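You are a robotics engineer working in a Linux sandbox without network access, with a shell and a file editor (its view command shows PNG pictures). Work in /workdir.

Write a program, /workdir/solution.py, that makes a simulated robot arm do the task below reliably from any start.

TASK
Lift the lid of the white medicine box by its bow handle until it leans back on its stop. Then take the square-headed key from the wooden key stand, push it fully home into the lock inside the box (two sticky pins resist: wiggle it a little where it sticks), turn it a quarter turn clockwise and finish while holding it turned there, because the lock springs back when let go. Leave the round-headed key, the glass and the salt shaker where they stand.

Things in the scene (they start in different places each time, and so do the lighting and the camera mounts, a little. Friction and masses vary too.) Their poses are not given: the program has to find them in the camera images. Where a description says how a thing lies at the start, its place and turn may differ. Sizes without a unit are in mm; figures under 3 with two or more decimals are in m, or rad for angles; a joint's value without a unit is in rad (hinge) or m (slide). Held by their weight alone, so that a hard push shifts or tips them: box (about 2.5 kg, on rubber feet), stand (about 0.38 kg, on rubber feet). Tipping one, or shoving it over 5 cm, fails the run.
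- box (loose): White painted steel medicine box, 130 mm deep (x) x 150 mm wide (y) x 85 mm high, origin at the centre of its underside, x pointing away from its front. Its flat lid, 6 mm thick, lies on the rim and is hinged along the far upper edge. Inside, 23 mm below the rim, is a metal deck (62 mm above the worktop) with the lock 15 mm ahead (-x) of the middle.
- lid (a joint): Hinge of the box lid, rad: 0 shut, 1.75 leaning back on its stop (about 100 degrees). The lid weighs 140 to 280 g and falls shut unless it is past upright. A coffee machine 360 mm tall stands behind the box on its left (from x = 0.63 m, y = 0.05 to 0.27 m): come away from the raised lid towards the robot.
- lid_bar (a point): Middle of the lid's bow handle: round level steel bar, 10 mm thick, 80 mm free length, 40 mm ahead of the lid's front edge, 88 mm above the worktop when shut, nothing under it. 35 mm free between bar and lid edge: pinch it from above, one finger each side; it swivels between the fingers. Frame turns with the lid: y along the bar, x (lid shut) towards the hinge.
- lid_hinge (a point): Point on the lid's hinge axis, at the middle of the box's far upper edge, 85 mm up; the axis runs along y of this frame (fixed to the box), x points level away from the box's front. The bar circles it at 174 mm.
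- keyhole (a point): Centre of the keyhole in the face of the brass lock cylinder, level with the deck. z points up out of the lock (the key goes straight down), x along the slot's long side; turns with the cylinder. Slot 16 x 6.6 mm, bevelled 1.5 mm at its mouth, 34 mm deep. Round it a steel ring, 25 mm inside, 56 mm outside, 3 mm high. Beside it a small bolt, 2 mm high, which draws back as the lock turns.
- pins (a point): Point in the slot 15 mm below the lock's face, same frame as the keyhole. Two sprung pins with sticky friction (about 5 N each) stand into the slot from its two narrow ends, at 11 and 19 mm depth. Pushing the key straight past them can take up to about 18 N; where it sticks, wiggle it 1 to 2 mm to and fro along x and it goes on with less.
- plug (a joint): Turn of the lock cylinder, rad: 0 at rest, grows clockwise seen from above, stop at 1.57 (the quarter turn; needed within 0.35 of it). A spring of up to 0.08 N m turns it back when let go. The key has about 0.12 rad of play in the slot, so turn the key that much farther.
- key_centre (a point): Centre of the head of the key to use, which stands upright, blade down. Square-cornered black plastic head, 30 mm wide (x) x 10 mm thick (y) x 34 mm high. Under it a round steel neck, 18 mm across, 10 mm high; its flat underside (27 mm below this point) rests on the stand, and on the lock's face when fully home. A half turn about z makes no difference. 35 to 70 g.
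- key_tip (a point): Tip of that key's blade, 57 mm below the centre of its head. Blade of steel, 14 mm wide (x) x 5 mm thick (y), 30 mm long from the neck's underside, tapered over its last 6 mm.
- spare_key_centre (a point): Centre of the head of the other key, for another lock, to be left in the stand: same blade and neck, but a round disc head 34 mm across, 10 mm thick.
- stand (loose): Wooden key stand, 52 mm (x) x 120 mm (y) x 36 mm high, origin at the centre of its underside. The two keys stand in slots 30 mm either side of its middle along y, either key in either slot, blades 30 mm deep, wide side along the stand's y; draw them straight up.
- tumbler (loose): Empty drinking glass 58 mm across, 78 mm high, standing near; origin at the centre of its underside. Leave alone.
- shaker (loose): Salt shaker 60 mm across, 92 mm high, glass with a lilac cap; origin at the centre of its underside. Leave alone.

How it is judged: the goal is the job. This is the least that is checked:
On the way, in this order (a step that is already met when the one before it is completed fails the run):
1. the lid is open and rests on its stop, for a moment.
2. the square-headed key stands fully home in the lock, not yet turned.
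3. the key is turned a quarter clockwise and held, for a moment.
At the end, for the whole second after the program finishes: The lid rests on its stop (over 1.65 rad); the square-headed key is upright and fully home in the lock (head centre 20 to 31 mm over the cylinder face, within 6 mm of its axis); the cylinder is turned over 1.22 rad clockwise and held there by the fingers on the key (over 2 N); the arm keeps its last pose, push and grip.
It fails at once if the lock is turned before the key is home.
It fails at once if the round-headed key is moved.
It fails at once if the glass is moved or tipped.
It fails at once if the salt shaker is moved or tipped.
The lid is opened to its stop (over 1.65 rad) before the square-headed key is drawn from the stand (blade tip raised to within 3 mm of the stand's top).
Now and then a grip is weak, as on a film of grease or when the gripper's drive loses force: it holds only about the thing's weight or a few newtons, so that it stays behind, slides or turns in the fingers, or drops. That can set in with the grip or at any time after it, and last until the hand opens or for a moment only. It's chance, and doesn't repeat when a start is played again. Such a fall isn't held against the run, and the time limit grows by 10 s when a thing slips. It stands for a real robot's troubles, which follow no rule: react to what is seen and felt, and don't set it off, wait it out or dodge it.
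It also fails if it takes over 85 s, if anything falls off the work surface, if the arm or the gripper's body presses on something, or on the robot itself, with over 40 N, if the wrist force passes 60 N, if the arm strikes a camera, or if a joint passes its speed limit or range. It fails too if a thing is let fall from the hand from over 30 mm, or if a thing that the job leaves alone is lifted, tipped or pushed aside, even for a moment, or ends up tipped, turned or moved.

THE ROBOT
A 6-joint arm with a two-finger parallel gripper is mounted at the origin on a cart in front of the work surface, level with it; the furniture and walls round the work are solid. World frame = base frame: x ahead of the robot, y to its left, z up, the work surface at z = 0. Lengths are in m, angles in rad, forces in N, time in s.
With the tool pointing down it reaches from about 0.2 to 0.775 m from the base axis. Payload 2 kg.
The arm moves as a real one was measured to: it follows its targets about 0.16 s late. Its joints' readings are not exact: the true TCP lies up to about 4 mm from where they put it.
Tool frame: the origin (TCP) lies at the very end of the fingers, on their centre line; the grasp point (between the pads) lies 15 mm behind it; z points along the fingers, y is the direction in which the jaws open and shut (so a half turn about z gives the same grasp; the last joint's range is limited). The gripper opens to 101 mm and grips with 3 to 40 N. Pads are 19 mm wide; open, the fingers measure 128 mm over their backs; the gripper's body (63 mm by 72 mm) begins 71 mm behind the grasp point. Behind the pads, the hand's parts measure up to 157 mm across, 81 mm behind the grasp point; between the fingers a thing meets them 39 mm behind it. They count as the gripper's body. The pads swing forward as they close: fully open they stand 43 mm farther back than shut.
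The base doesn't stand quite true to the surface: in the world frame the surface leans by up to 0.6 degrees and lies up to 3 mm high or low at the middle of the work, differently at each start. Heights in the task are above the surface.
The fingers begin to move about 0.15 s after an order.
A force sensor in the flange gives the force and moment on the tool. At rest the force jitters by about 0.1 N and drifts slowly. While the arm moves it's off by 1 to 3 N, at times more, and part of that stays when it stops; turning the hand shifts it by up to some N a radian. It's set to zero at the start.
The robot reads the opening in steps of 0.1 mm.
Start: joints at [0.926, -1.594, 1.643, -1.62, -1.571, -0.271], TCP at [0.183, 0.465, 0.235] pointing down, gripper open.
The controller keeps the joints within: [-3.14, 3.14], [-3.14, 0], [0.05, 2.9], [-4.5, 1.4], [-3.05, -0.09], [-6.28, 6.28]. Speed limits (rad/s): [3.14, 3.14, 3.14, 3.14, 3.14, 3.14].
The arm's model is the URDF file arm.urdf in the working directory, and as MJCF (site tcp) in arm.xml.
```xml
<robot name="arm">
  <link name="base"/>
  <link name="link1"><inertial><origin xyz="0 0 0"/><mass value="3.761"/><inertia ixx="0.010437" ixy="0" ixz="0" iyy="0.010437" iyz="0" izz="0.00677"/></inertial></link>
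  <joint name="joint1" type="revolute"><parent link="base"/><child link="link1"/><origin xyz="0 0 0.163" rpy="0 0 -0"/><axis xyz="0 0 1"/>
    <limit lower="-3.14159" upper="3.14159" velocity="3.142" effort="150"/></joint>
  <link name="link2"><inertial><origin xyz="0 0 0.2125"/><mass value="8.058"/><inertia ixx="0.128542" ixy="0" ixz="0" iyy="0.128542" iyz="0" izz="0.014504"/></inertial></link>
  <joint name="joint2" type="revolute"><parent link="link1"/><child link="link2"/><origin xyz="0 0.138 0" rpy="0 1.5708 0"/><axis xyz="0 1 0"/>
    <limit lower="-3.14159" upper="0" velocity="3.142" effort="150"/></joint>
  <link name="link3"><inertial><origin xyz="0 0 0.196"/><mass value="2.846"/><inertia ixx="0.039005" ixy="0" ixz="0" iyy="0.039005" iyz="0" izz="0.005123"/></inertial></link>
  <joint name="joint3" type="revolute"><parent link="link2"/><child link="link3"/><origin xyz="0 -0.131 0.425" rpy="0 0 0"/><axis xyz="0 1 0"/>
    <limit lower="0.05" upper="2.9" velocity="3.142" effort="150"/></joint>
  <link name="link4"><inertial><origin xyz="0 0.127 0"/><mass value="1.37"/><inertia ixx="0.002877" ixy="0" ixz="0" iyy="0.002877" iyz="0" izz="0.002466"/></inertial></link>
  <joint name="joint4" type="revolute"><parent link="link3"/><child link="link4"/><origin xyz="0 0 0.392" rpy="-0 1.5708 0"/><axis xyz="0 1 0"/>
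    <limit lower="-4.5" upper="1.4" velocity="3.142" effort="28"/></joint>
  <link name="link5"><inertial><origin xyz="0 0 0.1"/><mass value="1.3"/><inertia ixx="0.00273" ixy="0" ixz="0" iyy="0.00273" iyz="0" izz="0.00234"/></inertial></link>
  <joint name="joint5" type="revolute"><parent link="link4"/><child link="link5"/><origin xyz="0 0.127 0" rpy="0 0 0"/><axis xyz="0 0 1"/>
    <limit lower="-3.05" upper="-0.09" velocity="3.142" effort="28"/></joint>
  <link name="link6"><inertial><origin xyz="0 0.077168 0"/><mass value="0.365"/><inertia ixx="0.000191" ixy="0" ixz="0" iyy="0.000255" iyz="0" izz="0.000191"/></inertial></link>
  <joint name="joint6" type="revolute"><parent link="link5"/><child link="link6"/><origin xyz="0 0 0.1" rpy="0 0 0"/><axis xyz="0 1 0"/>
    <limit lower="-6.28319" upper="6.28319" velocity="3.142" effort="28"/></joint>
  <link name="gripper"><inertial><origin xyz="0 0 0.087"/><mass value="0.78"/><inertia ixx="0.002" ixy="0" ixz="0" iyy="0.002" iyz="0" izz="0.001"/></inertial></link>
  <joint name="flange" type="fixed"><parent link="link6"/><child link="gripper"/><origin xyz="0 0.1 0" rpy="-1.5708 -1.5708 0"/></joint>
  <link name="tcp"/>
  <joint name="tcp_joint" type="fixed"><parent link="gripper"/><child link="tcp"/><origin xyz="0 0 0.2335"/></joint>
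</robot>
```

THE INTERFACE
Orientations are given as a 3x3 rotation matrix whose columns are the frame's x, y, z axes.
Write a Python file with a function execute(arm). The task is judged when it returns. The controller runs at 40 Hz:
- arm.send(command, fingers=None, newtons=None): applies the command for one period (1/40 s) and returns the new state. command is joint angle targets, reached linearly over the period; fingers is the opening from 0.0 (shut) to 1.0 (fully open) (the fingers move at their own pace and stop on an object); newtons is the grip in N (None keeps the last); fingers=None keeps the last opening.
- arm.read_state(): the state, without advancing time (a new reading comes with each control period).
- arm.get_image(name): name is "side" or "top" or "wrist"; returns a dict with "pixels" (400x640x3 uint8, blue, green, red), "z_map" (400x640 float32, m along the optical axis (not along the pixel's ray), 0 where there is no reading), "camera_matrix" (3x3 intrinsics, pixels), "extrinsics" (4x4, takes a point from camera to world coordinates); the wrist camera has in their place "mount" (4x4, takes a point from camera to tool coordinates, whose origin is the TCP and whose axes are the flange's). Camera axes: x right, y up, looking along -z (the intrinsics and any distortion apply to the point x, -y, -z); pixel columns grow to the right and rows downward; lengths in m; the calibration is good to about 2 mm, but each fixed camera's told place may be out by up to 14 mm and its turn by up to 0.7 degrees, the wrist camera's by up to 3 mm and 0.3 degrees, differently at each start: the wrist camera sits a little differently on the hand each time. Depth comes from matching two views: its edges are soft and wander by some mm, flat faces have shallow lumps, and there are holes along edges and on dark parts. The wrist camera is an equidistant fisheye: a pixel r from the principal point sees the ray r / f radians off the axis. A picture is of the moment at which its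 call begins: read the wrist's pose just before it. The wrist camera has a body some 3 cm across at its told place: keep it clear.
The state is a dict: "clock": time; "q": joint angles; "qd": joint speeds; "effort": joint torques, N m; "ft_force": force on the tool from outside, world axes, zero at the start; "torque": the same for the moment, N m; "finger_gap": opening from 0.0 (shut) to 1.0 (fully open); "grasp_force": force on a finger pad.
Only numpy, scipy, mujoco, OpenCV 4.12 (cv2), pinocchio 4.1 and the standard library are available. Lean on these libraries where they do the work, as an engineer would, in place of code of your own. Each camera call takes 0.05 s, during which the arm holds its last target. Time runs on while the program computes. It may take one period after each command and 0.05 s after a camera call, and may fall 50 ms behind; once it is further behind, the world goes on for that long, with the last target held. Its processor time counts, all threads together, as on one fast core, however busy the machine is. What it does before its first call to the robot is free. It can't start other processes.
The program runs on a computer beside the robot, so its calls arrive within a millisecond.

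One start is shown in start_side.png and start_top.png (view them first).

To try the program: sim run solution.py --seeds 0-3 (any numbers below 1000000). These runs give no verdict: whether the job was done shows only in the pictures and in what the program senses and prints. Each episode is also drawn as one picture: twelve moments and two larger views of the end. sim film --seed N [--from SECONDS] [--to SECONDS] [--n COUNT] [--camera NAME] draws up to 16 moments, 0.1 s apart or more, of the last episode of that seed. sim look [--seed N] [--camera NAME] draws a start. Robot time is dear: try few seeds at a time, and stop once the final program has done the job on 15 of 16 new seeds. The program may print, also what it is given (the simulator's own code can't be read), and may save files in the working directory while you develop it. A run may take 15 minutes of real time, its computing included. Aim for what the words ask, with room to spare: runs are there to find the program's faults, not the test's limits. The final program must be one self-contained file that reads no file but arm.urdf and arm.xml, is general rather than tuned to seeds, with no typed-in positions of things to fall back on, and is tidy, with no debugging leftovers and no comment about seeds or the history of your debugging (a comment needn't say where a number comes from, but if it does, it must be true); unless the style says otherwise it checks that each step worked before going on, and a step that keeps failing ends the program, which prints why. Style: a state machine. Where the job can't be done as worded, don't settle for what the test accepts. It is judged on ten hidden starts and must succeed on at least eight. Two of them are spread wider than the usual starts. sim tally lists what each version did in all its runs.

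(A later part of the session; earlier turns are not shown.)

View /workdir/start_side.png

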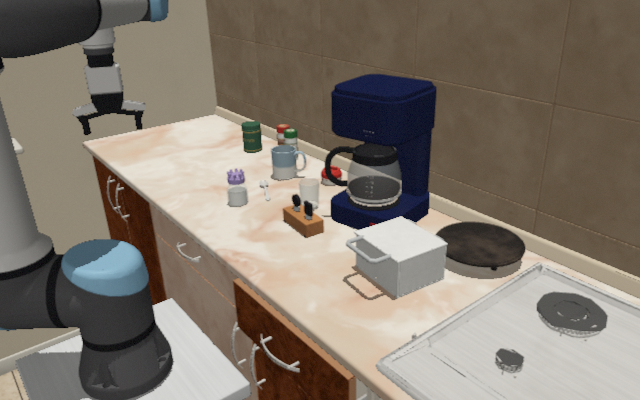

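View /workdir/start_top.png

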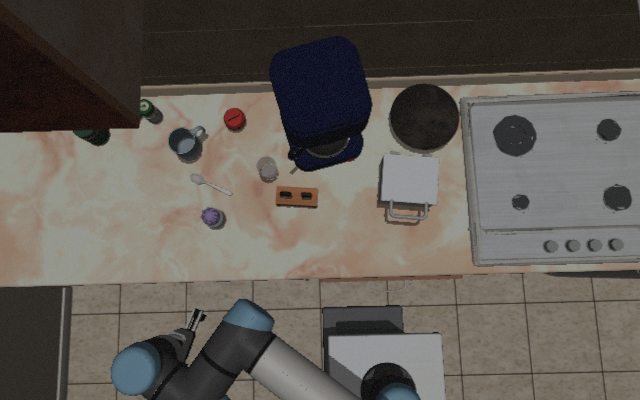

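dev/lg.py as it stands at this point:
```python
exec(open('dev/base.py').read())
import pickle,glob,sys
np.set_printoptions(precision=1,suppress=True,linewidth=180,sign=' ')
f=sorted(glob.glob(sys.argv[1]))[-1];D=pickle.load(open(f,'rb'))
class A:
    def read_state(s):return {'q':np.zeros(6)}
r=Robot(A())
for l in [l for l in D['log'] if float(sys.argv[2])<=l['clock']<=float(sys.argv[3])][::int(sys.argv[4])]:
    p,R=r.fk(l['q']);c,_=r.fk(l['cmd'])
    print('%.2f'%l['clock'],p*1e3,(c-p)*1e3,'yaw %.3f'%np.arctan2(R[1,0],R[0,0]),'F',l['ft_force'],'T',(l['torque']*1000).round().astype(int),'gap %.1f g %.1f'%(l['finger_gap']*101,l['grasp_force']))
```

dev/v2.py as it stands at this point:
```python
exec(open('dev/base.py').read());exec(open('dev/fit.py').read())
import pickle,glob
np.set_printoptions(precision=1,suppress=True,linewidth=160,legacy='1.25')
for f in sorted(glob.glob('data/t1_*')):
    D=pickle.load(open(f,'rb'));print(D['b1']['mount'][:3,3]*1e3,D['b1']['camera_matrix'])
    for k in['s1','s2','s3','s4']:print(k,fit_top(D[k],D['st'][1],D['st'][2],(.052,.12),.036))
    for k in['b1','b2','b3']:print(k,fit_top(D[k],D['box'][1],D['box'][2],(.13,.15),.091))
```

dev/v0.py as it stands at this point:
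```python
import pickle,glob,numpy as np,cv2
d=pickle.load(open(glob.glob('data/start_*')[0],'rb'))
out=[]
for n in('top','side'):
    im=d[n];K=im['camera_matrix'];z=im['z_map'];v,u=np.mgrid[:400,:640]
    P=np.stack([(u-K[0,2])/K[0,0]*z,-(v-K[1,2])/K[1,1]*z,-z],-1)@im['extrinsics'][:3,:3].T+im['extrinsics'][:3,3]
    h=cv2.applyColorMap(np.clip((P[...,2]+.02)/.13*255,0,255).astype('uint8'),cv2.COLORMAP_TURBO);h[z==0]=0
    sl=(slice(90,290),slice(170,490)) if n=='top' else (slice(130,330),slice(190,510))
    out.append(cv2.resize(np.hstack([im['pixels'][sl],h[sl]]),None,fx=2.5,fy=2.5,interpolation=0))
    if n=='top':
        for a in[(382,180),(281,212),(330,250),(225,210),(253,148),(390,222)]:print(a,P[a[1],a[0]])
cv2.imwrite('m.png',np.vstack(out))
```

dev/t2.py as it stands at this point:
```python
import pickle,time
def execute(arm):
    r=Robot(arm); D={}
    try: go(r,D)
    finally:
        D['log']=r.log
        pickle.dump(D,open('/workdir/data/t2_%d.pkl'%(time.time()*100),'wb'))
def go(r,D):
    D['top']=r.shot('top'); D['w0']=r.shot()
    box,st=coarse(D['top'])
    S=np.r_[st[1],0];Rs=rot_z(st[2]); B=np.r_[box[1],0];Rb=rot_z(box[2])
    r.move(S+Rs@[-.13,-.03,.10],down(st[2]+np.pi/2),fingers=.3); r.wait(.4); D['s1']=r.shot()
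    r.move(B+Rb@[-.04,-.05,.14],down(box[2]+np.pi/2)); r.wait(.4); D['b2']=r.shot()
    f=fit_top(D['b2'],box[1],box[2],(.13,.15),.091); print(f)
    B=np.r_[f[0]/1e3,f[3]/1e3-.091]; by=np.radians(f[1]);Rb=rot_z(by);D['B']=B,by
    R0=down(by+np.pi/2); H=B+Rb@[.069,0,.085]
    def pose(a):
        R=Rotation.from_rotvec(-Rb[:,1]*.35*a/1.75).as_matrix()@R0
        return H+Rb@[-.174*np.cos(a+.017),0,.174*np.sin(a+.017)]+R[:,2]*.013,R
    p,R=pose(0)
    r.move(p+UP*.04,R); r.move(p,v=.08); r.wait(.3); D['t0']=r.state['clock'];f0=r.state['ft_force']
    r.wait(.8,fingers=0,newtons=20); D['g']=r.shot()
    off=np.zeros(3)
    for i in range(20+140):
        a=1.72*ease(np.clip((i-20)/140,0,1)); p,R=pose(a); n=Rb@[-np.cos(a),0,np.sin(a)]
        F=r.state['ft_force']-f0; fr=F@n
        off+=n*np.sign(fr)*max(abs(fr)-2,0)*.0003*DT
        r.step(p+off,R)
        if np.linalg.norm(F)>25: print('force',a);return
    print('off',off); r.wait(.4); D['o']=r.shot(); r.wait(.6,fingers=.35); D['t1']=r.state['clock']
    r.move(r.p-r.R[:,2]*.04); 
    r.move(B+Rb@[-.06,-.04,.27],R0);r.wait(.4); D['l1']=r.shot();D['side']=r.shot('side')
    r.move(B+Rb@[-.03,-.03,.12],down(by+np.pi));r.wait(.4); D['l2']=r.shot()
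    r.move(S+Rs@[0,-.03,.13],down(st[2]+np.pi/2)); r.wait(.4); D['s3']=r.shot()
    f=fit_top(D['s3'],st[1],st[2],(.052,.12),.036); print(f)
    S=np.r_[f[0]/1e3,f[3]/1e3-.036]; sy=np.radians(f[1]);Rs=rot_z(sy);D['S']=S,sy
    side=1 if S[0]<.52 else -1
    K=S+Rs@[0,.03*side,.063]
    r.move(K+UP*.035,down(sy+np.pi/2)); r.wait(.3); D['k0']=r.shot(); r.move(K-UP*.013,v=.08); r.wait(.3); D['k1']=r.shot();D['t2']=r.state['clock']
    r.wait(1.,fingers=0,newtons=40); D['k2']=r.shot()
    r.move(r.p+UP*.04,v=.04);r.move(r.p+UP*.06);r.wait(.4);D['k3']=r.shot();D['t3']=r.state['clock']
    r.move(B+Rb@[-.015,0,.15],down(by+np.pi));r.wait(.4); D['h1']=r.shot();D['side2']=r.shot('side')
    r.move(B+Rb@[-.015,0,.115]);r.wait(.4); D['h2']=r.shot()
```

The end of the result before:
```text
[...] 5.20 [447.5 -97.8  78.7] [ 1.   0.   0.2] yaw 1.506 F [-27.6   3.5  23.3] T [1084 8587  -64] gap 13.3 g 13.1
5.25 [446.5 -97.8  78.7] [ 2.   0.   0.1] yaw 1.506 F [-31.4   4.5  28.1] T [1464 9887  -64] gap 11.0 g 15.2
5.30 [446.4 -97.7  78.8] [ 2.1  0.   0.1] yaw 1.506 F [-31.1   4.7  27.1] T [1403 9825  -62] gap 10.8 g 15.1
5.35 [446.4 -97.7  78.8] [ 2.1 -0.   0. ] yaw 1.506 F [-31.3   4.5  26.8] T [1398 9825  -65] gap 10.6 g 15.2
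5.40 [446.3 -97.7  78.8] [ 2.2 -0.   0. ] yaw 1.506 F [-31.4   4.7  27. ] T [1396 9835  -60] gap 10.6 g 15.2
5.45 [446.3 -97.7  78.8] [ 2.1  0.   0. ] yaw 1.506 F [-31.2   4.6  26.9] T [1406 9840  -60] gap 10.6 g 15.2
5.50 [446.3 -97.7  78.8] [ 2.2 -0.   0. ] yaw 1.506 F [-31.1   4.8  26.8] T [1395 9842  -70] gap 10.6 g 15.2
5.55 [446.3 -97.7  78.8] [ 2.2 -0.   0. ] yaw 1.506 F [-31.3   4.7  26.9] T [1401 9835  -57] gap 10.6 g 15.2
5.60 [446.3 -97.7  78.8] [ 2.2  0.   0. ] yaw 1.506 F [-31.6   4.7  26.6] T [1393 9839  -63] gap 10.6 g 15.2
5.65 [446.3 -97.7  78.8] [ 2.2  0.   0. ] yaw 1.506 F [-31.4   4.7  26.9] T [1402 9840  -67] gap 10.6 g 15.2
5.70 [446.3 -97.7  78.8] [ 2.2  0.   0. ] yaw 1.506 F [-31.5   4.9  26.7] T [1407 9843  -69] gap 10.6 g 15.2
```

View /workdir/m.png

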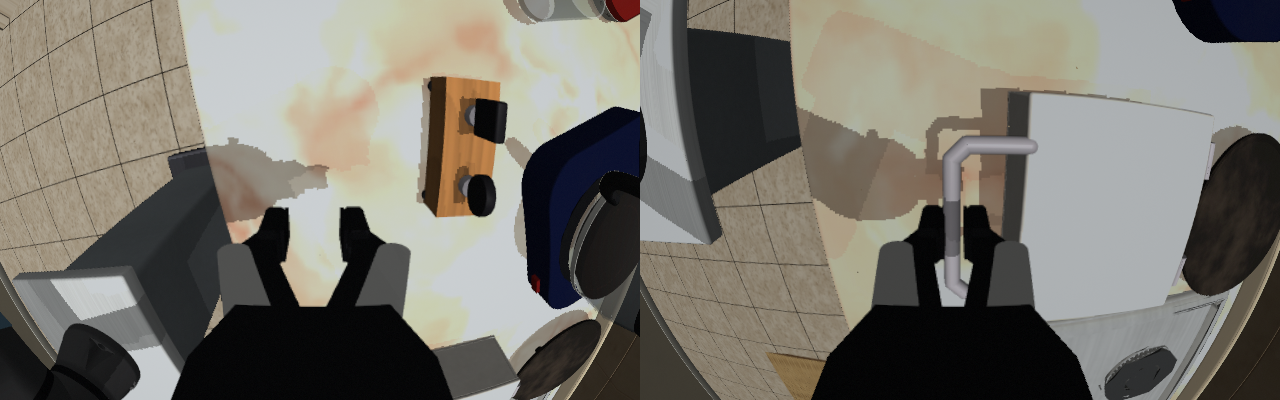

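```bash
cd /workdir; cat > dev/v3.py <<'E'
exec(open('dev/base.py').read());exec(open('dev/fit.py').read())
import pickle,glob
rows=[]
for f in sorted(glob.glob('data/t1_*')):
    D=pickle.load(open(f,'rb'));row=[]
    for k in['b2','s4','b3']:
        im=dict(D[k],p=np.zeros(3),R=np.eye(3));d,o=rays(im);P=o+d*im['z_map'][...,None]
        m=(im['z_map']>0)&(P[...,2]<.01)&(P[...,2]>-.1)&(np.abs(P[...,1])<.08)
        Q=P[m]*1e3
        c=np.full((520,640,3),255,'uint8')
        for t in range(-80,81,10):
            cv2.line(c,(320+t*4,0),(320+t*4,520),(200,200,200) if t else (0,0,0))
        for t in range(-100,20,10):cv2.line(c,(0,440+t*4),(640,440+t*4),(200,200,200) if t else (0,0,0))
        col=cv2.applyColorMap(np.clip((Q[:,0]+0)/20*255,0,255).astype('uint8')[:,None],cv2.COLORMAP_TURBO)[:,0]
        for q,cc in zip(Q,col):cv2.circle(c,(int(320+q[1]*4),int(440+q[2]*4)),2,cc.tolist(),-1)
        row.append(c)
        zz=Q[:,2].max();s=Q[(Q[:,2]>zz-25)&(Q[:,2]<zz-6)]
        print(k,im['s']['finger_gap']*101,'xface',np.median(s[:,0]),'zmax',np.percentile(Q[Q[:,2]>zz-15,2],[90,97,100]),'ymid',(np.median(s[s[:,1]>0,1])+np.median(s[s[:,1]<0,1]))/2)
    rows.append(np.hstack(row))
    rows.append(np.hstack([cv2.resize(D[k]['pixels'][190:290,236:396],None,fx=4,fy=4,interpolation=0) for k in['b2','s4','b3']]))
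cv2.imwrite('m.png',np.vstack(rows))
E
python3 dev/v3.py
```

View /workdir/m.png

```text
b2 100.9499007936508 xface -18.466091046847417 zmax [7.55786559 8.591628   9.03466904] ymid 0.04028667780577422
s4 35.31994047619048 xface 6.887488492156077 zmax [5.556428   8.53424686 9.01555353] ymid 2.1148609928009794
b3 -0.0 xface 8.707580410391 zmax [7.43648579 9.20735777 9.86057367] ymid 1.4012224708595133
b2 100.9499007936508 xface -26.567582800180084 zmax [9.03652027 9.28599494 9.37020414] ymid 0.673393275144953
s4 35.31994047619048 xface 8.49207740969083 zmax [8.10205516 9.17635609 9.91173424] ymid 1.01271467086554
b3 -0.0 xface 9.478717814316598 zmax [7.27931614 8.81804874 9.46409054] ymid 0.9026877239182243
```

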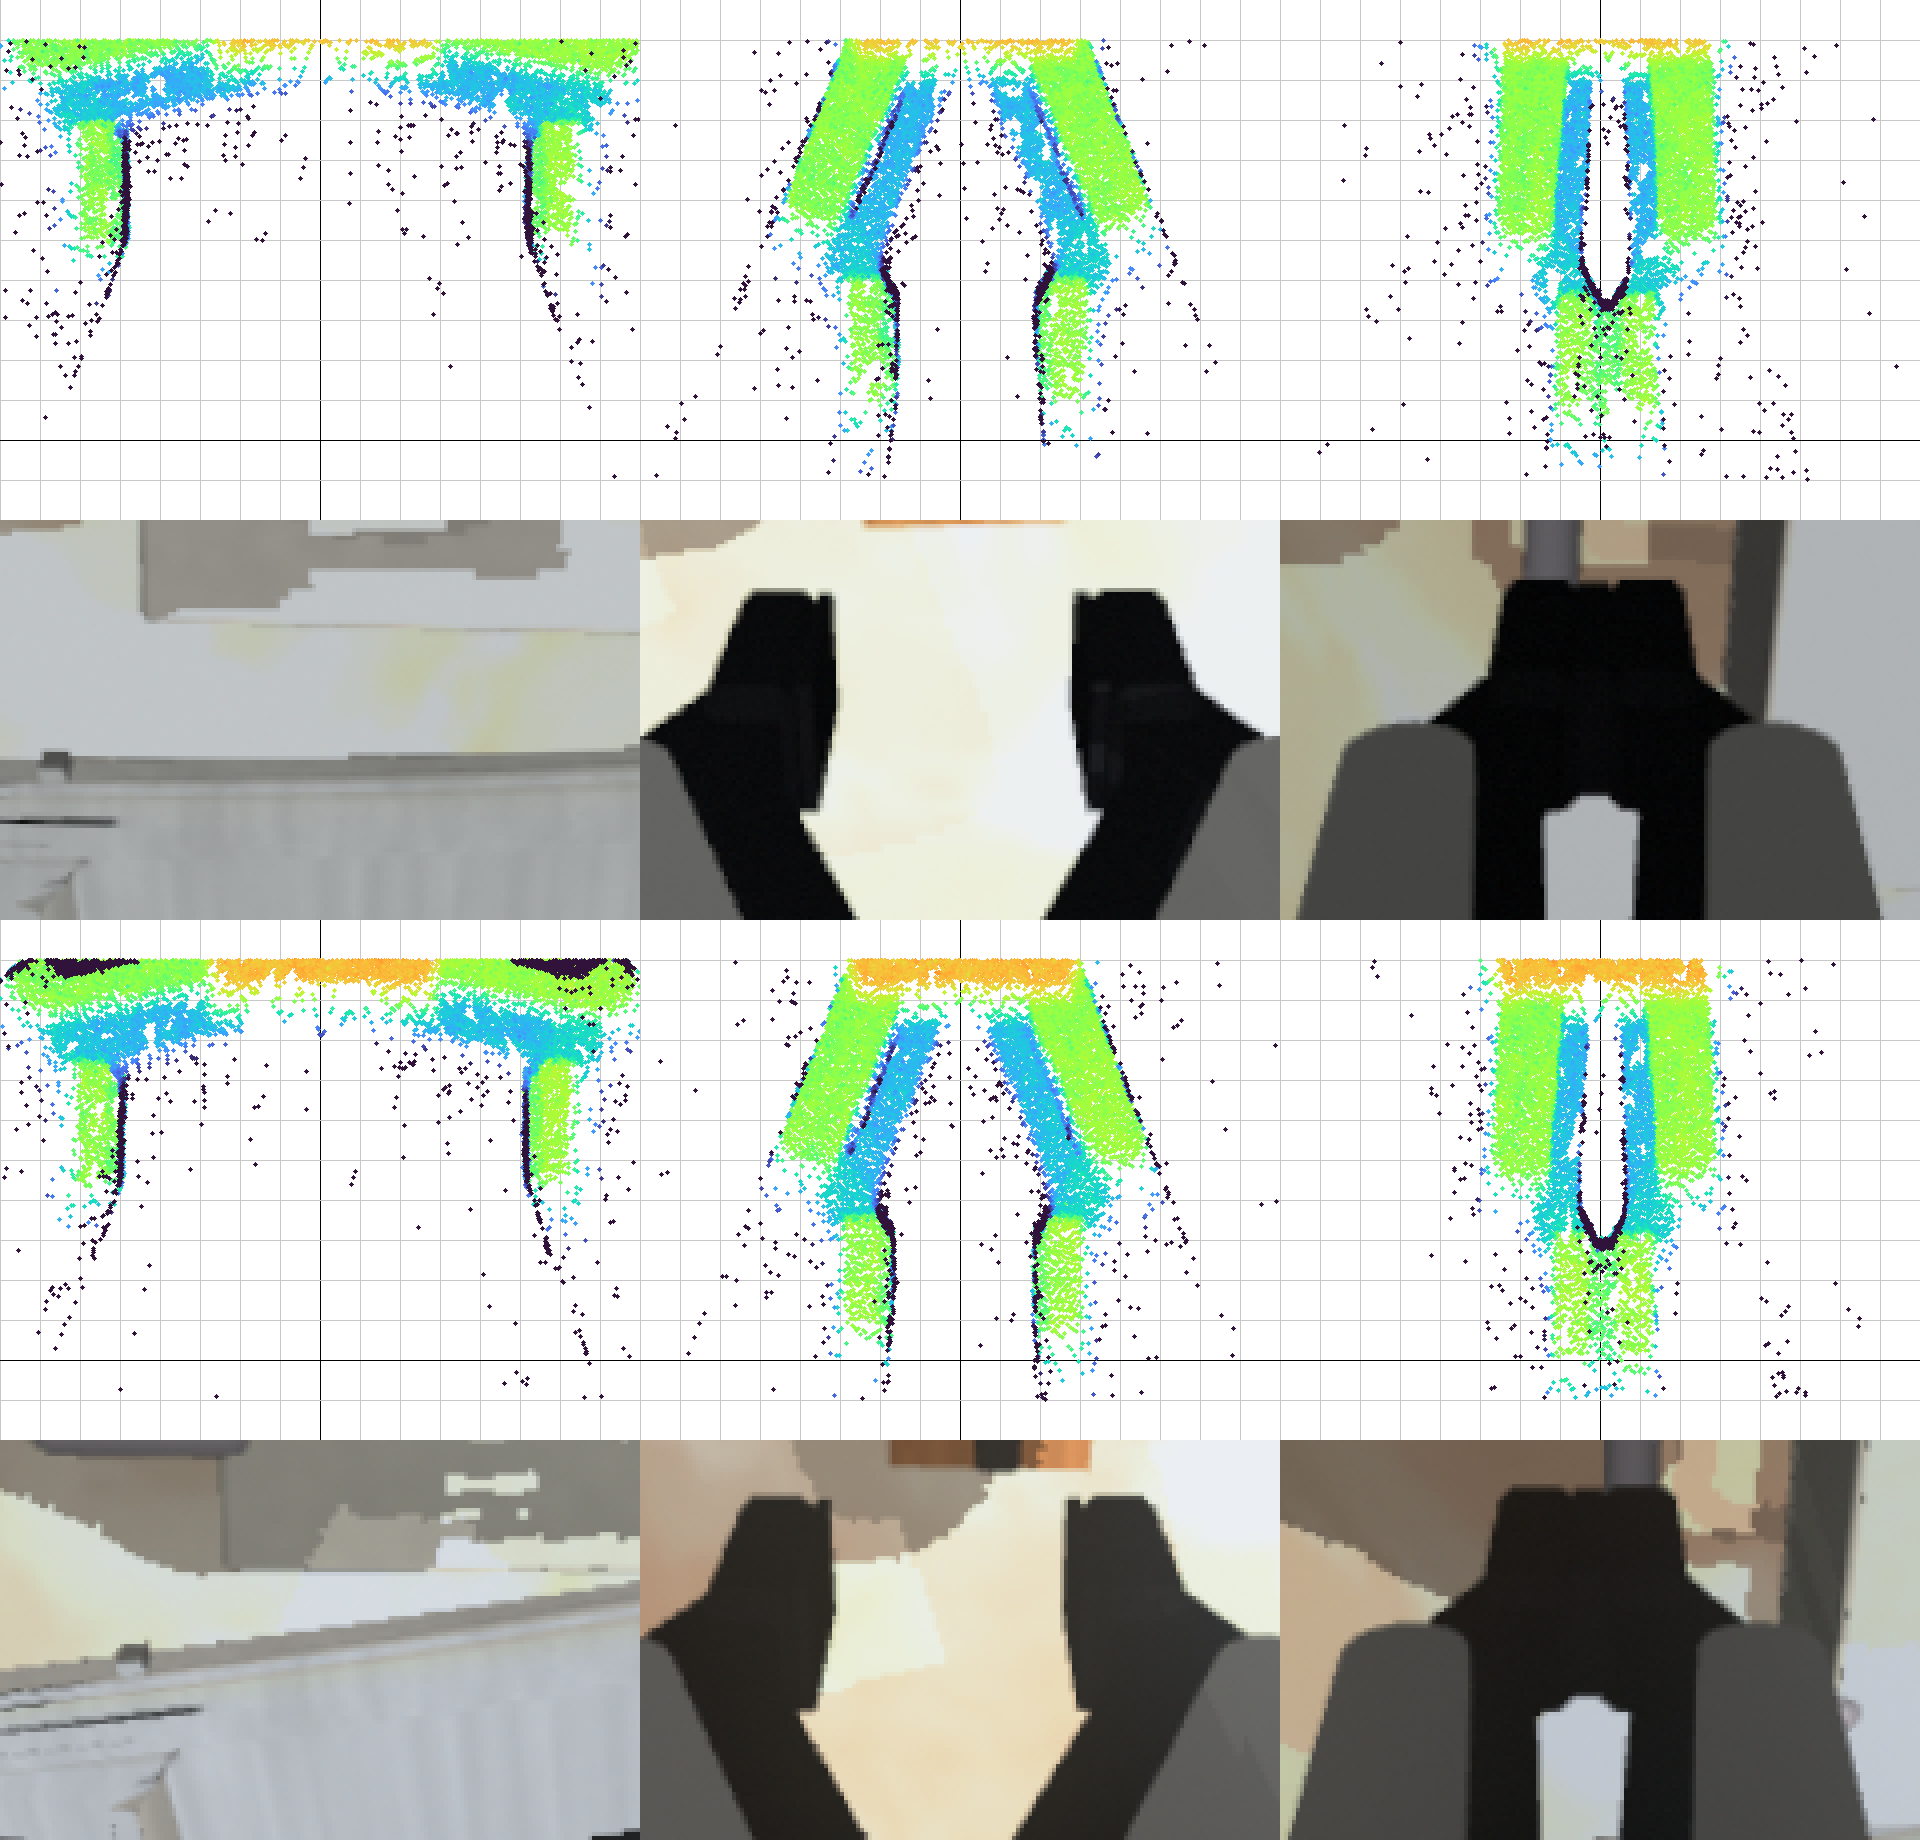

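```bash
cd /workdir; cat >> dev/fit.py <<'E'
def calib(im):
    im=dict(im,p=np.zeros(3),R=np.eye(3));d,o=rays(im);P=(o+d*im['z_map'][...,None])[im['z_map']>0]
    P=P[(P[:,2]>-.072)&(P[:,2]<-.057)]
    ins=P[(np.abs(P[:,0])<.005)&(np.abs(np.abs(P[:,1])-.0505)<.007)]
    y=(np.median(ins[ins[:,1]>0,1])+np.median(ins[ins[:,1]<0,1]))/2
    f=P[(np.abs(np.abs(P[:,1]-y)-.0565)<.003)&(P[:,0]>0)&(P[:,0]<.02)]
    return np.array([np.median(f[:,0])-.0095,y,0])
E
python3 - <<'E'
exec(open('dev/base.py').read());exec(open('dev/fit.py').read())
import pickle,glob
for f in sorted(glob.glob('data/t1_*')):
    D=pickle.load(open(f,'rb'))
    for k in('s1','s2','s3','b1','b2'):print(k,calib(D[k])*1e3)
D=pickle.load(open(glob.glob('data/t2_*')[0],'rb'));print(calib(D['w0'])*1e3)
print(calib(pickle.load(open(glob.glob('data/start_*')[0],'rb'))['wrist'])*1e3)
s=open('dev/t2.py').read()
s=s.replace("    box,st=coarse(D['top'])\n","""    box,st=coarse(D['top'])
    e=calib(D['w0']);print('calib',e);shot0=r.shot
    def shot(name='wrist'):
        im=shot0(name)
        if name=='wrist': im['mount']=np.array(im['mount']);im['mount'][:3,3]-=e
        return im
    r.shot=shot
    def close(N):
        f0=r.state['ft_force'];p0=r.p
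        for g in np.r_[[.017]*8,np.linspace(.017,.008,24),[0]*16]:
            y=r.R[:,1];f=(r.state['ft_force']-f0)@y
            r.step(r.p+y*np.sign(f)*max(abs(f)-.7,0)*.0004*DT,fingers=g/.101,newtons=N)
        print('close',(r.p-p0)*1e3,r.state['ft_force']-f0)
""")
s=s.replace("r.move(p+UP*.04,R); r.move(p,v=.08)","""r.move(p+UP*.04,R); r.wait(.3); D['bar']=im=r.shot()
    d,o=rays(im);L=(o+d*im['z_map'][...,None]-B)@Rb
    m=(np.abs(L[...,0]+.105)<.011)&(np.abs(L[...,1])<.03)&(np.abs(L[...,2]-.09)<.008);dx=np.mean(L[m][:,0])+.105;print('bar',dx,m.sum())
    H=H+Rb[:,0]*dx;p,R=pose(0); r.move(p,v=.08)""")
s=s.replace("r.wait(.8,fingers=0,newtons=20)","close(20)").replace("off=np.zeros(3)","off=r.p-p").replace("r.wait(1.,fingers=0,newtons=40)","close(40)").replace("K-UP*.013","K-UP*.011")
s=s.replace("side=1 if S[0]<.52 else -1","side=1")
open('dev/t2.py','w').write(s)
E
cat dev/base.py dev/fit.py dev/t2.py > dev/run.py; sim run dev/run.py --seeds 6;python3 dev/lg.py 'data/t2_*' 5 30 5
```

```text
s1 [0.16195883 1.71773966 0.        ]
s2 [0.20564482 1.75252147 0.        ]
s3 [0.29108238 1.86489043 0.        ]
b1 [0.13158516 1.83463326 0.        ]
b2 [0.16236408 1.78879237 0.        ]
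s1 [0.45859619 0.85472117 0.        ]
s2 [0.44816392 0.87230655 0.        ]
s3 [0.40774008 0.92562316 0.        ]
b1 [0.46496028 0.8993768  0.        ]
b2 [0.54020476 0.97061605 0.        ]
[0.08994651 1.9380727  0.        ]
[-0.7340674  -1.09144297  0.        ]
seed 6: ran (25.25 s)
  peaks (forces smoothed over 0.04 s; joint_speed as a share of its limit): {'wrist_N': 19.83, 'joint_speed': 1.0}
  printed:
    calib [8.99465057e-05 1.93807270e-03 0.00000000e+00]
    (array([ 551.32149293, -104.56784637]), np.float64(-3.71), array([130.65281103, 150.16791482]), np.float64(94.9), np.float64(5.0), array([-0.66712043, -0.05688071]), np.float64(0.66))
    bar -0.0022328146586804987 960
    close [ 0.00566781 -0.00036751  0.        ] [-0.04754023  1.00376358  3.13702808]
    off [-0.00174313  0.00011303  0.00200573]
    (array([541.14639724, 253.05220079]), np.float64(-8.57), array([ 50.45060966, 117.70870737]), np.float64(41.0), np.float64(4.6), array([-0.52777986, -0.17001804]), np.float64(1.0))
    close [-0.12303975  0.01854212  0.        ] [-1.18774208 -0.41024855  3.92662169]
seed 6 drawn, picture: /workdir/pics/film_5_6.png
1 run
5.00 [444.5 -97.6  83.1] [-0.1 -0.  -4.3] yaw 1.506 F [-1.6  0.4  0. ] T [ -9  52 -30] gap 30.3 g 0.0
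5.12 [444.3 -97.6  79.8] [ 0.  -0.  -0.9] yaw 1.506 F [-1.  -0.1 -0.2] T [  2  30 -32] gap 30.3 g 0.0
5.25 [444.3 -97.6  79.1] [ 0.  -0.  -0.2] yaw 1.506 F [-1.5 -0.1  0.3] T [ -3  39 -33] gap 30.3 g 0.0
5.38 [444.3 -97.6  78.9] [ 0. -0. -0.] yaw 1.506 F [-1.7  0.2  0.6] T [ -5  42 -37] gap 30.3 g 0.0
5.50 [444.3 -97.6  78.8] [ 0.  0.  0.] yaw 1.506 F [-1.5  0.4  0.5] T [  0  28 -29] gap 18.9 g 0.0
5.62 [444.3 -97.6  78.9] [ 0.  0.  0.] yaw 1.506 F [-1.7 -0.   0.5] T [ -5  31 -32] gap 17.0 g 0.0
5.75 [444.3 -97.6  78.8] [-0. -0.  0.] yaw 1.506 F [-1.7  0.2  0.6] T [ -8  30 -32] gap 15.2 g 0.0
5.88 [444.3 -97.6  78.9] [-0.  0. -0.] yaw 1.506 F [-1.5  0.1  1. ] T [ -9  39 -27] gap 13.2 g 0.0
6.00 [444.3 -97.6  78.8] [ 0.  0.  0.] yaw 1.506 F [-1.5  0.2  0.7] T [ -6  33 -35] gap 11.1 g 0.0
6.12 [444.5 -97.6  78.9] [-0.1  0.  -0.1] yaw 1.506 F [-1.   0.2  1. ] T [  25 -211  -34] gap 9.5 g 5.1
6.25 [444.5 -97.7  79. ] [-0.1  0.  -0.2] yaw 1.506 F [-1.6  0.7  3.4] T [158  93 -32] gap 8.5 g 18.1
6.38 [444.5 -97.7  79. ] [-0.1  0.  -0.2] yaw 1.506 F [-1.2  0.9  3.2] T [157  70 -41] gap 8.5 g 18.1
6.55 [444.5 -97.7  79. ] [-0.1  0.  -0.2] yaw 1.506 F [-1.7  0.6  3.4] T [155  64 -33] gap 8.5 g 18.1
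6.67 [444.5 -97.7  79. ] [-0.1  0.  -0.2] yaw 1.506 F [-1.6  1.   3.3] T [153  60 -36] gap 8.5 g 18.1
6.80 [444.5 -97.7  79. ] [-0.1  0.  -0.2] yaw 1.506 F [-1.6  0.8  3.1] T [154  65 -31] gap 8.5 g 18.1
6.92 [444.5 -97.7  79. ] [-0.1  0.  -0.2] yaw 1.506 F [-1.6  1.   3.7] T [153  65 -40] gap 8.5 g 18.1
7.05 [444.5 -97.7  79. ] [-0.1  0.  -0.2] yaw 1.506 F [-1.4  1.1  3. ] T [154  55 -22] gap 8.5 g 18.1
7.17 [444.5 -97.6  79. ] [-0.1  0.   0.1] yaw 1.506 F [-1.6  0.5  3.4] T [143  25 -47] gap 8.5 g 18.1
7.30 [444.5 -97.6  79.2] [-0.1  0.   0.9] yaw 1.506 F [-0.2  0.3  0.2] T [ -43 -411  -21] gap 8.5 g 17.8
7.42 [444.5 -97.6  80.1] [ 0.  -0.   2.5] yaw 1.506 F [ 0.2  0.8 -0.5] T [ -22 -353  -19] gap 8.5 g 17.7
7.55 [444.5 -97.6  82.3] [ 0.2 -0.   4.5] yaw 1.506 F [ 0.3 -0.3 -1.4] T [ -52 -323  -32] gap 8.5 g 17.7
7.67 [444.8 -97.6  86.2] [ 0.6 -0.1  6.9] yaw 1.506 F [ 0.4  0.3 -2.3] T [ -63 -233  -17] gap 8.5 g 17.7
7.80 [445.3 -97.7  92. ] [ 1.2 -0.1  9.4] yaw 1.506 F [-0.3 -0.3 -2.1] T [-117 -147  -43] gap 8.5 g 17.6
7.92 [446.4 -97.8  99.9] [ 2.2 -0.2 12. ] yaw 1.506 F [ 0.1 -0.6 -2.3] T [-143   29  -49] gap 8.5 g 17.5
8.05 [448.2 -97.9 109.9] [ 3.6 -0.2 14.4] yaw 1.506 F [-1.5 -0.3 -2.3] T [-105  328  -53] gap 8.5 g 17.3
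8.18 [451.2 -98.1 121.7] [ 5.5 -0.3 16.5] yaw 1.506 F [-2.3 -0.2 -1.6] T [-50 857 -28] gap 8.5 g 17.3
8.30 [455.6 -98.4 135.2] [ 7.9 -0.5 18.1] yaw 1.506 F [-6.   0.2 -1.6] T [ 110 1767  -33] gap 8.5 g 17.2
8.43 [461.8 -98.8 149.9] [10.6 -0.7 19. ] yaw 1.506 F [-10.3   2.3   2.1] T [ 398 3089  -14] gap 8.5 g 17.3
8.55 [470.  -99.3 165.3] [13.4 -0.9 19.3] yaw 1.506 F [-15.3   2.5   6.1] T [  764  4544    16] gap 8.5 g 17.6
8.68 [ 480.5 -100.   181. ] [15.9 -1.  18.6] yaw 1.506 F [-15.7   2.8   8.6] T [  902  4857    38] gap 8.5 g 17.7
8.80 [ 493.2 -100.8  196.4] [17.9 -1.1 17.1] yaw 1.506 F [-16.1   3.6  10.6] T [ 1111  4683    64] gap 8.5 g 17.7
8.93 [ 507.9 -101.8  210.7] [19.5 -1.3 14.8] yaw 1.506 F [-16.1   4.5  15. ] T [ 1263  4318   146] gap 8.5 g 18.0
9.05 [ 524.  -102.6  222.9] [20.4 -1.5 12.3] yaw 1.506 F [-5.6  2.7  3.2] T [  970  1612   133] gap 8.5 g 16.8
9.18 [ 540.9 -103.7  232.9] [20.9 -1.6  9.5] yaw 1.506 F [-3.4  2.6  1.9] T [  976  1215   153] gap 8.5 g 17.1
9.30 [ 558.1 -104.7  240.6] [20.5 -1.6  6.8] yaw 1.506 F [-3.1  3.1  2.1] T [ 1038  1143   193] gap 8.5 g 17.3
9.43 [ 574.9 -105.8  246.1] [19.3 -1.6  4.4] yaw 1.506 F [-1.6  3.   0.7] T [ 1021   902   212] gap 8.5 g 17.2
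9.55 [ 590.7 -106.7  249.6] [17.5 -1.5  2.5] yaw 1.506 F [-2.3  4.4  2.6] T [ 1151   874   295] gap 8.4 g 17.5
9.68 [ 605.1 -107.6  251.5] [15.3 -1.4  1. ] yaw 1.507 F [-3.6  4.   2.6] T [ 1167   935   286] gap 8.4 g 17.6
9.80 [ 617.5 -108.4  252.3] [12.7 -1.3  0. ] yaw 1.507 F [-1.7  4.1  1.1] T [ 1201   943   331] gap 8.4 g 17.3
9.93 [ 627.8 -109.   252.2] [10.  -1.2 -0.5] yaw 1.507 F [-2.9  4.8  1.6] T [ 1261   929   356] gap 8.4 g 17.5
10.05 [ 635.8 -109.5  251.8] [ 7.4 -1.  -0.6] yaw 1.507 F [-2.3  4.8  2.6] T [ 1256   842   403] gap 8.4 g 17.6
10.18 [ 641.8 -109.8  251.3] [ 5.  -0.9 -0.7] yaw 1.507 F [-1.3  4.2  1.4] T [ 1260   809   359] gap 8.4 g 17.4
10.30 [ 645.7 -110.1  250.7] [ 2.9 -0.8 -0.3] yaw 1.507 F [-1.5  4.1  2.2] T [ 1277   729   399] gap 8.4 g 17.5
10.43 [ 647.9 -110.2  250.4] [ 1.3 -0.7 -0.1] yaw 1.507 F [-2.4  4.2  1.2] T [ 1281   894   389] gap 8.4 g 17.5
10.55 [ 648.9 -110.3  250.3] [ 0.4 -0.7  0. ] yaw 1.507 F [-1.9  4.5  1.5] T [ 1293   859   399] gap 8.4 g 17.5
10.68 [ 649.2 -110.3  250.2] [ 0.1 -0.6  0. ] yaw 1.507 F [-2.3  4.3  1.7] T [ 1290   887   387] gap 8.4 g 17.5
10.80 [ 649.3 -110.3  250.2] [ 0.  -0.6  0. ] yaw 1.507 F [-2.8  4.5  1.6] T [ 1281   909   386] gap 8.4 g 17.4
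10.97 [ 649.3 -110.3  250.2] [ 0.  -0.6  0. ] yaw 1.507 F [-2.6  4.2  1.6] T [ 1290   907   392] gap 8.4 g 17.4
11.10 [ 649.3 -110.3  250.2] [-0.  -0.6  0. ] yaw 1.507 F [-2.3  4.6  1.5] T [ 1286   895   388] gap 8.4 g 17.4
11.22 [ 649.3 -110.9  250.3] [-0.  -0.1 -0. ] yaw 1.506 F [-1.2  0.4  0.6] T [ 31 603  -9] gap 23.0 g 0.0
11.35 [ 649.3 -110.9  250.3] [-0. -0. -0.] yaw 1.506 F [-1.   0.3  0.5] T [ 33 587  -9] gap 35.3 g 0.0
11.47 [ 649.3 -110.9  250.3] [-0. -0. -0.] yaw 1.506 F [-1.5  0.4  0.5] T [ 32 587  -2] gap 35.3 g 0.0
11.60 [ 649.3 -110.9  250.3] [-0.3  0.   0.9] yaw 1.506 F [-1.4  0.5  0.3] T [ 43 591 -12] gap 35.3 g 0.0
11.72 [ 648.3 -110.9  252.3] [-5.7  0.4 16.8] yaw 1.506 F [ 0.   0.7 -0.7] T [  50  611   12] gap 35.3 g 0.0
11.85 [ 643.3 -110.6  266.6] [-7.2  0.5 20.5] yaw 1.506 F [ 0.3  0.2  0.1] T [ 44 616 -10] gap 35.3 g 0.0
11.97 [ 638.3 -110.3  282.1] [-4.2 -0.1  5.7] yaw 1.506 F [-1.6  0.   0.9] T [ 59 610 -14] gap 35.3 g 0.0
12.10 [ 633.2 -110.8  286.3] [-20.6  -4.1  -0.6] yaw 1.506 F [-0.5  0.3 -0. ] T [ 91 495  -7] gap 35.3 g 0.0
12.22 [ 613.4 -114.9  285.1] [-46.   -9.4  -3.7] yaw 1.506 F [ 0.7  0.8  1.1] T [  77  333   19] gap 35.3 g 0.0
12.35 [ 574.7 -123.5  281.3] [-55.  -10.7  -4.5] yaw 1.505 F [ 0.4 -0.8  1.2] T [ 38 323 -11] gap 35.3 g 0.0
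12.47 [ 531.2 -132.7  277.3] [-38.6  -7.1  -3. ] yaw 1.505 F [-1.7  0.1 -0.2] T [-25 334 -28] gap 35.3 g 0.0
12.60 [ 502.3 -138.4  274.9] [-13.4  -2.2  -1. ] yaw 1.505 F [-1.5 -1.  -0.1] T [-42 251 -24] gap 35.3 g 0.0
12.72 [ 492.  -140.2  274.2] [-3.2 -0.4 -0.3] yaw 1.506 F [-1.6  0.4 -0.1] T [ 14  98   2] gap 35.3 g 0.0
12.85 [ 489.5 -140.5  274. ] [-0.7 -0.1 -0.1] yaw 1.506 F [-1.3  0.2 -0.3] T [22 53 -7] gap 35.3 g 0.0
12.97 [ 489.  -140.6  273.9] [-0.2 -0.  -0. ] yaw 1.506 F [-0.5  0.5  0.2] T [ 26  29   1] gap 35.3 g 0.0
13.20 [ 488.9 -140.6  273.9] [ 0.3  0.  -1.3] yaw 1.507 F [-0.8  0.6 -0.5] T [ 25  28   2] gap 35.3 g 0.0
13.32 [ 489.3 -140.5  272.3] [ 1.5  0.4 -7.5] yaw 1.525 F [-0.8 -0.3  0.1] T [ 12  46 -18] gap 35.3 g 0.0
13.45 [ 490.8 -140.2  265.3] [  3.3   1.  -17.1] yaw 1.599 F [-1.9 -0.4  0.5] T [-10  62 -35] gap 35.3 g 0.0
13.57 [ 493.9 -139.5  250.4] [  5.1   1.6 -26.3] yaw 1.755 F [-2.7  0.1  0.8] T [-20  76 -54] gap 35.3 g 0.0
13.70 [ 498.6 -138.4  228.2] [  6.2   2.  -32.2] yaw 1.987 F [-3.6 -0.3  0.3] T [ -7 100 -41] gap 35.3 g 0.0
13.82 [ 504.1 -137.   201.5] [  6.3   2.  -33.1] yaw 2.265 F [-2.9 -1.1  0.9] T [ -3 106  -4] gap 35.3 g 0.0
13.95 [ 509.5 -135.5  174.4] [  5.5   1.8 -28.8] yaw 2.547 F [-4.9 -1.2  0.3] T [-23  99  13] gap 35.3 g 0.0
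14.07 [ 514.  -134.2  151.2] [  4.    1.2 -20.4] yaw 2.788 F [-5.4 -1.8 -0.2] T [-30 103  61] gap 35.3 g 0.0
14.20 [ 517.1 -133.2  135.1] [  2.2   0.6 -10.4] yaw 2.956 F [-4.6 -2.1  0.8] T [-47 119  59] gap 35.3 g 0.0
14.32 [ 518.7 -132.7  127.1] [ 0.7  0.1 -3.2] yaw 3.041 F [-5.  -1.9 -0. ] T [-62 124  68] gap 35.3 g 0.0
14.45 [ 519.2 -132.6  124.5] [ 0.2 -0.  -0.6] yaw 3.068 F [-5.7 -2.2  0.4] T [-56 144  82] gap 35.3 g 0.0
14.57 [ 519.4 -132.6  124. ] [ 0.   0.  -0.1] yaw 3.075 F [-5.7 -3.2  0.7] T [-57 155  85] gap 35.3 g 0.0
14.70 [ 519.4 -132.6  123.9] [ 0.  0. -0.] yaw 3.076 F [-5.4 -3.   1.3] T [-65 139  70] gap 35.3 g 0.0
14.88 [ 519.4 -132.5  123.9] [ 0.1  2.6  0. ] yaw 3.076 F [-5.1 -3.1  1.1] T [-75 145  81] gap 35.3 g 0.0
15.00 [ 519.6 -129.2  123.9] [  0.7  15.1   0.3] yaw 3.060 F [-5.4 -4.5  0.1] T [-239  156   39] gap 35.3 g 0.0
15.12 [ 520.3 -115.   124.1] [  1.4  34.7   0.7] yaw 2.990 F [-4.3 -3.2  0.2] T [-260  144   59] gap 35.3 g 0.0
15.25 [522.  -84.5 124.7] [  1.9  54.8   1. ] yaw 2.844 F [-4.7 -3.1 -0. ] T [-237  155   42] gap 35.3 g 0.0
15.38 [524.7 -37.9 125.5] [  2.   69.2   1.2] yaw 2.622 F [-4.1 -1.5 -0.5] T [-157  138   13] gap 35.3 g 0.0
15.50 [ 527.8   19.7  126.5] [  1.6  74.4   1.3] yaw 2.351 F [-3.8 -2.3  0.3] T [-81 103 -33] gap 35.3 g 0.0
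15.62 [ 530.6   80.6  127.7] [  1.2  69.2   1.1] yaw 2.075 F [-3.3  0.1  0. ] T [ 51  81 -22] gap 35.3 g 0.0
15.75 [ 532.8  136.3  128.7] [  0.9  54.5   0.8] yaw 1.794 F [-2.  -0.3  0.3] T [134  59 -46] gap 35.3 g 0.0
15.88 [ 534.1  179.5  129.4] [  0.6  34.1   0.5] yaw 1.588 F [-1.9  0.7 -0.5] T [210  38 -42] gap 35.3 g 0.0
16.00 [ 534.7  206.   129.8] [  0.3  14.4   0.2] yaw 1.463 F [-1.1  0.4  0.5] T [170  21 -46] gap 35.3 g 0.0
16.12 [ 534.9  217.1  129.9] [ 0.1  3.5  0.1] yaw 1.410 F [-1.4  0.2  0.9] T [ 73  22 -41] gap 35.3 g 0.0
16.25 [ 534.9  219.9  130. ] [ 0.   0.7  0. ] yaw 1.395 F [-1.1 -0.2  0.4] T [ 15  39 -38] gap 35.3 g 0.0
16.38 [ 535.   220.5  130. ] [ 0.   0.2  0. ] yaw 1.392 F [-1.3 -0.2  0.4] T [ -9  22 -39] gap 35.3 g 0.0
16.55 [ 535.   220.6  130. ] [ 0.1  0.7 -0.3] yaw 1.391 F [-0.8 -0.4  0.4] T [-18  20 -34] gap 35.3 g 0.0
16.68 [ 535.4  222.7  129.2] [ 2.7 16.5 -7.3] yaw 1.391 F [-1.1 -1.2  1. ] T [-201   51  -36] gap 35.3 g 0.0
16.80 [ 538.4  237.9  122.7] [  5.   31.8 -14.1] yaw 1.399 F [-1.5 -1.2  0.9] T [-170   62  -42] gap 35.3 g 0.0
16.93 [ 542.6  262.8  111.8] [ 3.  19.8 -8.7] yaw 1.411 F [-0.7  0.4  1. ] T [112  -9 -42] gap 35.3 g 0.0
17.05 [ 544.7  277.6  105. ] [ 0.9  5.1 -2. ] yaw 1.419 F [-1.   0.6  0.1] T [123   3 -21] gap 35.3 g 0.0
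17.18 [ 545.4  281.7  103.4] [ 0.3  1.1 -0.4] yaw 1.421 F [-1.3  0.3 -0.2] T [ 27  35 -31] gap 35.3 g 0.0
17.35 [ 545.6  282.6  103. ] [ 0.   0.1 -0.3] yaw 1.421 F [-1.4  0.2 -0.2] T [ 12  35 -24] gap 35.3 g 0.0
17.48 [ 545.7  282.7  102.3] [-0.1  0.  -7. ] yaw 1.421 F [-1.1  0.3  0. ] T [ -1  34 -28] gap 35.3 g 0.0
17.60 [ 545.8  282.8   95.5] [ -0.2  -0.1 -17.4] yaw 1.421 F [-1.3  0.3  1. ] T [ 23  37 -10] gap 35.3 g 0.0
17.73 [ 545.8  282.8   80.9] [ -0.2  -0.1 -18.6] yaw 1.421 F [-0.7  0.3  0.8] T [-18  17 -22] gap 35.3 g 0.0
17.85 [ 545.6  282.7   66.4] [ 0.   0.  -9.3] yaw 1.421 F [-1.2  0.8  0.2] T [  5  15   0] gap 35.3 g 0.0
17.98 [ 545.5  282.7   59.2] [ 0.1  0.  -2.2] yaw 1.421 F [-1.4  0.1  0. ] T [ 10  33 -28] gap 35.3 g 0.0
18.10 [ 545.6  282.7   57.4] [ 0.1  0.  -0.4] yaw 1.421 F [-0.8  0.   0.4] T [ 13  32 -25] gap 35.3 g 0.0
18.27 [ 545.6  282.7   57. ] [ 0.  0. -0.] yaw 1.421 F [-1.4  0.7  0.3] T [-22  13 -26] gap 35.3 g 0.0
18.40 [ 545.6  282.7   57. ] [-0. -0. -0.] yaw 1.421 F [-1.2  0.3  0.8] T [ -5   8 -19] gap 33.3 g 0.0
18.52 [ 545.6  282.7   57. ] [ 0. -0.  0.] yaw 1.421 F [-1.   0.7  0.7] T [ -8  18 -29] gap 17.9 g 0.0
18.65 [ 545.6  282.7   57. ] [ 0. -0.  0.] yaw 1.421 F [-1.2  0.3  0.7] T [ -2  23 -23] gap 16.3 g 0.0
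18.77 [ 545.6  282.7   57. ] [ 0. -0. -0.] yaw 1.421 F [-1.2  0.5  0.7] T [ -9  21 -21] gap 14.3 g 0.0
18.90 [ 545.6  282.7   57. ] [ 0.  0.  0.] yaw 1.421 F [-1.2  0.3  1. ] T [-14  19 -31] gap 12.4 g 0.0
19.02 [ 545.6  282.7   57. ] [-0.  0. -0.] yaw 1.421 F [-1.6  0.3  1.1] T [-26 113 -23] gap 10.4 g 0.1
19.15 [ 545.5  282.8   57.1] [ 0.1 -0.  -0.1] yaw 1.421 F [-3.1  0.4  3.6] T [-116  705   -7] gap 9.4 g 15.8
19.27 [ 545.6  282.8   57.2] [-0.  -0.  -0.2] yaw 1.421 F [-2.8 -0.1  4.6] T [-185  740   -7] gap 8.6 g 35.1
19.40 [ 545.5  282.8   57.2] [-0.  -0.  -0.2] yaw 1.421 F [-2.8  0.1  4.7] T [-176  648    0] gap 8.6 g 35.1
19.57 [ 545.5  282.8   57.2] [-0.  -0.   0.1] yaw 1.421 F [-2.3  0.1  4.5] T [-166  567   -2] gap 8.6 g 35.1
19.70 [ 545.4  282.7   57.5] [ 0.1  0.   2.5] yaw 1.421 F [-0.8  0.4  0.2] T [-16   9 -12] gap 8.6 g 34.5
19.82 [ 545.4  282.7   59.8] [ 0.1  0.   6.1] yaw 1.421 F [-0.7  0.1 -0.5] T [-16  16 -20] gap 8.6 g 34.5
19.95 [ 545.4  282.7   65. ] [ 0.1  0.   9.2] yaw 1.421 F [-1.   0.5 -1.2] T [ 13  43 -35] gap 8.6 g 34.5
20.07 [ 545.4  282.7   72.7] [  0.1   0.   10.6] yaw 1.421 F [-1.2  0.7 -1. ] T [ 29  56 -14] gap 8.6 g 34.5
20.20 [ 545.5  282.7   81.3] [-0.  -0.   9.5] yaw 1.421 F [-0.9 -0.  -0.3] T [  2  41 -21] gap 8.6 g 34.5
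20.32 [ 545.5  282.7   89. ] [-0.1 -0.   6.5] yaw 1.421 F [-1.4  0.6 -0.9] T [ 26  55 -22] gap 8.6 g 34.5
20.45 [ 545.5  282.8   94. ] [-0.  -0.   2.9] yaw 1.421 F [-0.7  0.6 -0.5] T [ 12  49 -21] gap 8.6 g 34.5
20.57 [ 545.5  282.7   96.3] [-0.  -0.   3.2] yaw 1.421 F [-0.7 -0.5 -0. ] T [-12  30 -36] gap 8.6 g 34.5
20.70 [ 545.2  282.6  100.7] [  0.3   0.1  23. ] yaw 1.421 F [-1.4  0.5 -2.3] T [39 44 -4] gap 8.6 g 34.5
20.82 [ 545.4  282.7  120.4] [  0.1   0.   31.3] yaw 1.421 F [-1.7 -0.  -0.1] T [  6  47 -28] gap 8.6 g 34.5
20.95 [ 546.   282.9  144.4] [-0.5 -0.1 12.6] yaw 1.421 F [-0.9  0.9  0.9] T [ 24  42 -19] gap 8.6 g 34.5
21.07 [ 545.8  282.8  154.3] [-0.3 -0.1  2.7] yaw 1.421 F [-0.9  0.2 -1. ] T [ 28  61 -13] gap 8.6 g 34.5
21.20 [ 545.6  282.8  156.4] [-0.1 -0.   0.6] yaw 1.421 F [-1.   0.1 -0.9] T [ 21  52 -13] gap 8.6 g 34.5
21.32 [ 545.5  282.7  156.8] [-0.   0.   0.2] yaw 1.421 F [-0.9  0.3 -0.7] T [  5  37 -18] gap 8.6 g 34.5
21.50 [ 545.5  282.6  156.9] [-0.1 -2.8  0.1] yaw 1.422 F [-1.2  0.5 -0.3] T [ 35  24 -29] gap 8.6 g 34.5
21.62 [ 545.3  279.   156.8] [ -0.3 -16.5   0. ] yaw 1.438 F [-0.8  1.7 -0.4] T [ 186   17    7] gap 8.6 g 34.5
21.75 [ 545.1  263.5  156.8] [ -0.9 -38.   -0.2] yaw 1.506 F [-1.7  1.6  0.6] T [243  23 -13] gap 8.6 g 34.5
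21.88 [ 544.7  229.9  156.5] [ -1.9 -59.7  -0.5] yaw 1.650 F [-1.4  2.2  1. ] T [248  53  -3] gap 8.6 g 34.5
22.00 [ 544.2  178.8  156.3] [ -2.9 -75.3  -0.7] yaw 1.868 F [-2.6  3.3 -0.8] T [ 184   57    5] gap 8.6 g 34.5
22.12 [ 543.4  115.5  155.8] [ -3.7 -80.8  -0.8] yaw 2.134 F [-4.6 -0.7 -0.8] T [41 89 -6] gap 8.6 g 34.5
22.25 [ 542.    48.8  155.2] [ -3.8 -74.9  -0.7] yaw 2.402 F [-3.7 -0.6 -0.8] T [-71 121  11] gap 8.6 g 34.5
22.38 [540.3 -12.  154.7] [ -3.2 -59.   -0.6] yaw 2.678 F [-4.3 -3.3 -1.3] T [-216  161   57] gap 8.6 g 34.5
22.50 [538.5 -59.  154.2] [ -2.  -36.9  -0.3] yaw 2.883 F [-4.6 -3.2 -0.9] T [-286  156   69] gap 8.6 g 34.5
22.62 [537.2 -87.8 153.9] [ -0.8 -15.6  -0. ] yaw 3.006 F [-5.2 -2.8 -1. ] T [-269  168   83] gap 8.6 g 34.5
22.75 [536.5 -99.8 153.8] [-0.2 -3.8  0.1] yaw 3.058 F [-4.8 -2.8 -0.4] T [-168  144   68] gap 8.6 g 34.5
22.88 [ 536.4 -102.8  153.8] [-0.  -0.8  0.1] yaw 3.072 F [-5.4 -2.5 -0.1] T [-80 157  83] gap 8.6 g 34.5
23.00 [ 536.3 -103.4  153.8] [ 0.  -0.2  0.1] yaw 3.076 F [-5.1 -2.5  0. ] T [-55 140  81] gap 8.6 g 34.5
23.23 [ 536.3 -103.6  153.8] [ 0.  -0.  -0.9] yaw 3.077 F [-5.1 -2.5  0.3] T [-63 144  72] gap 8.6 g 34.5
23.35 [ 536.5 -103.7  151.4] [ -0.2   0.1 -17.5] yaw 3.077 F [-5.4 -2.7  1.4] T [-54 144  77] gap 8.6 g 34.5
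23.48 [ 536.6 -103.7  136.7] [ -0.3   0.1 -17.6] yaw 3.077 F [-5.3 -2.6  0.4] T [-68 155  89] gap 8.6 g 34.5
23.60 [ 536.2 -103.5  123.4] [ 0.2 -0.1 -4.5] yaw 3.077 F [-4.7 -2.9  0.1] T [-41 120  69] gap 8.6 g 34.5
23.73 [ 536.2 -103.6  119.8] [ 0.1 -0.  -0.9] yaw 3.077 F [-5.3 -3.  -0.2] T [-64 153  80] gap 8.6 g 34.5
23.85 [ 536.3 -103.6  119. ] [ 0.1 -0.  -0.1] yaw 3.077 F [-4.8 -2.6 -0. ] T [-60 147  81] gap 8.6 g 34.5
```

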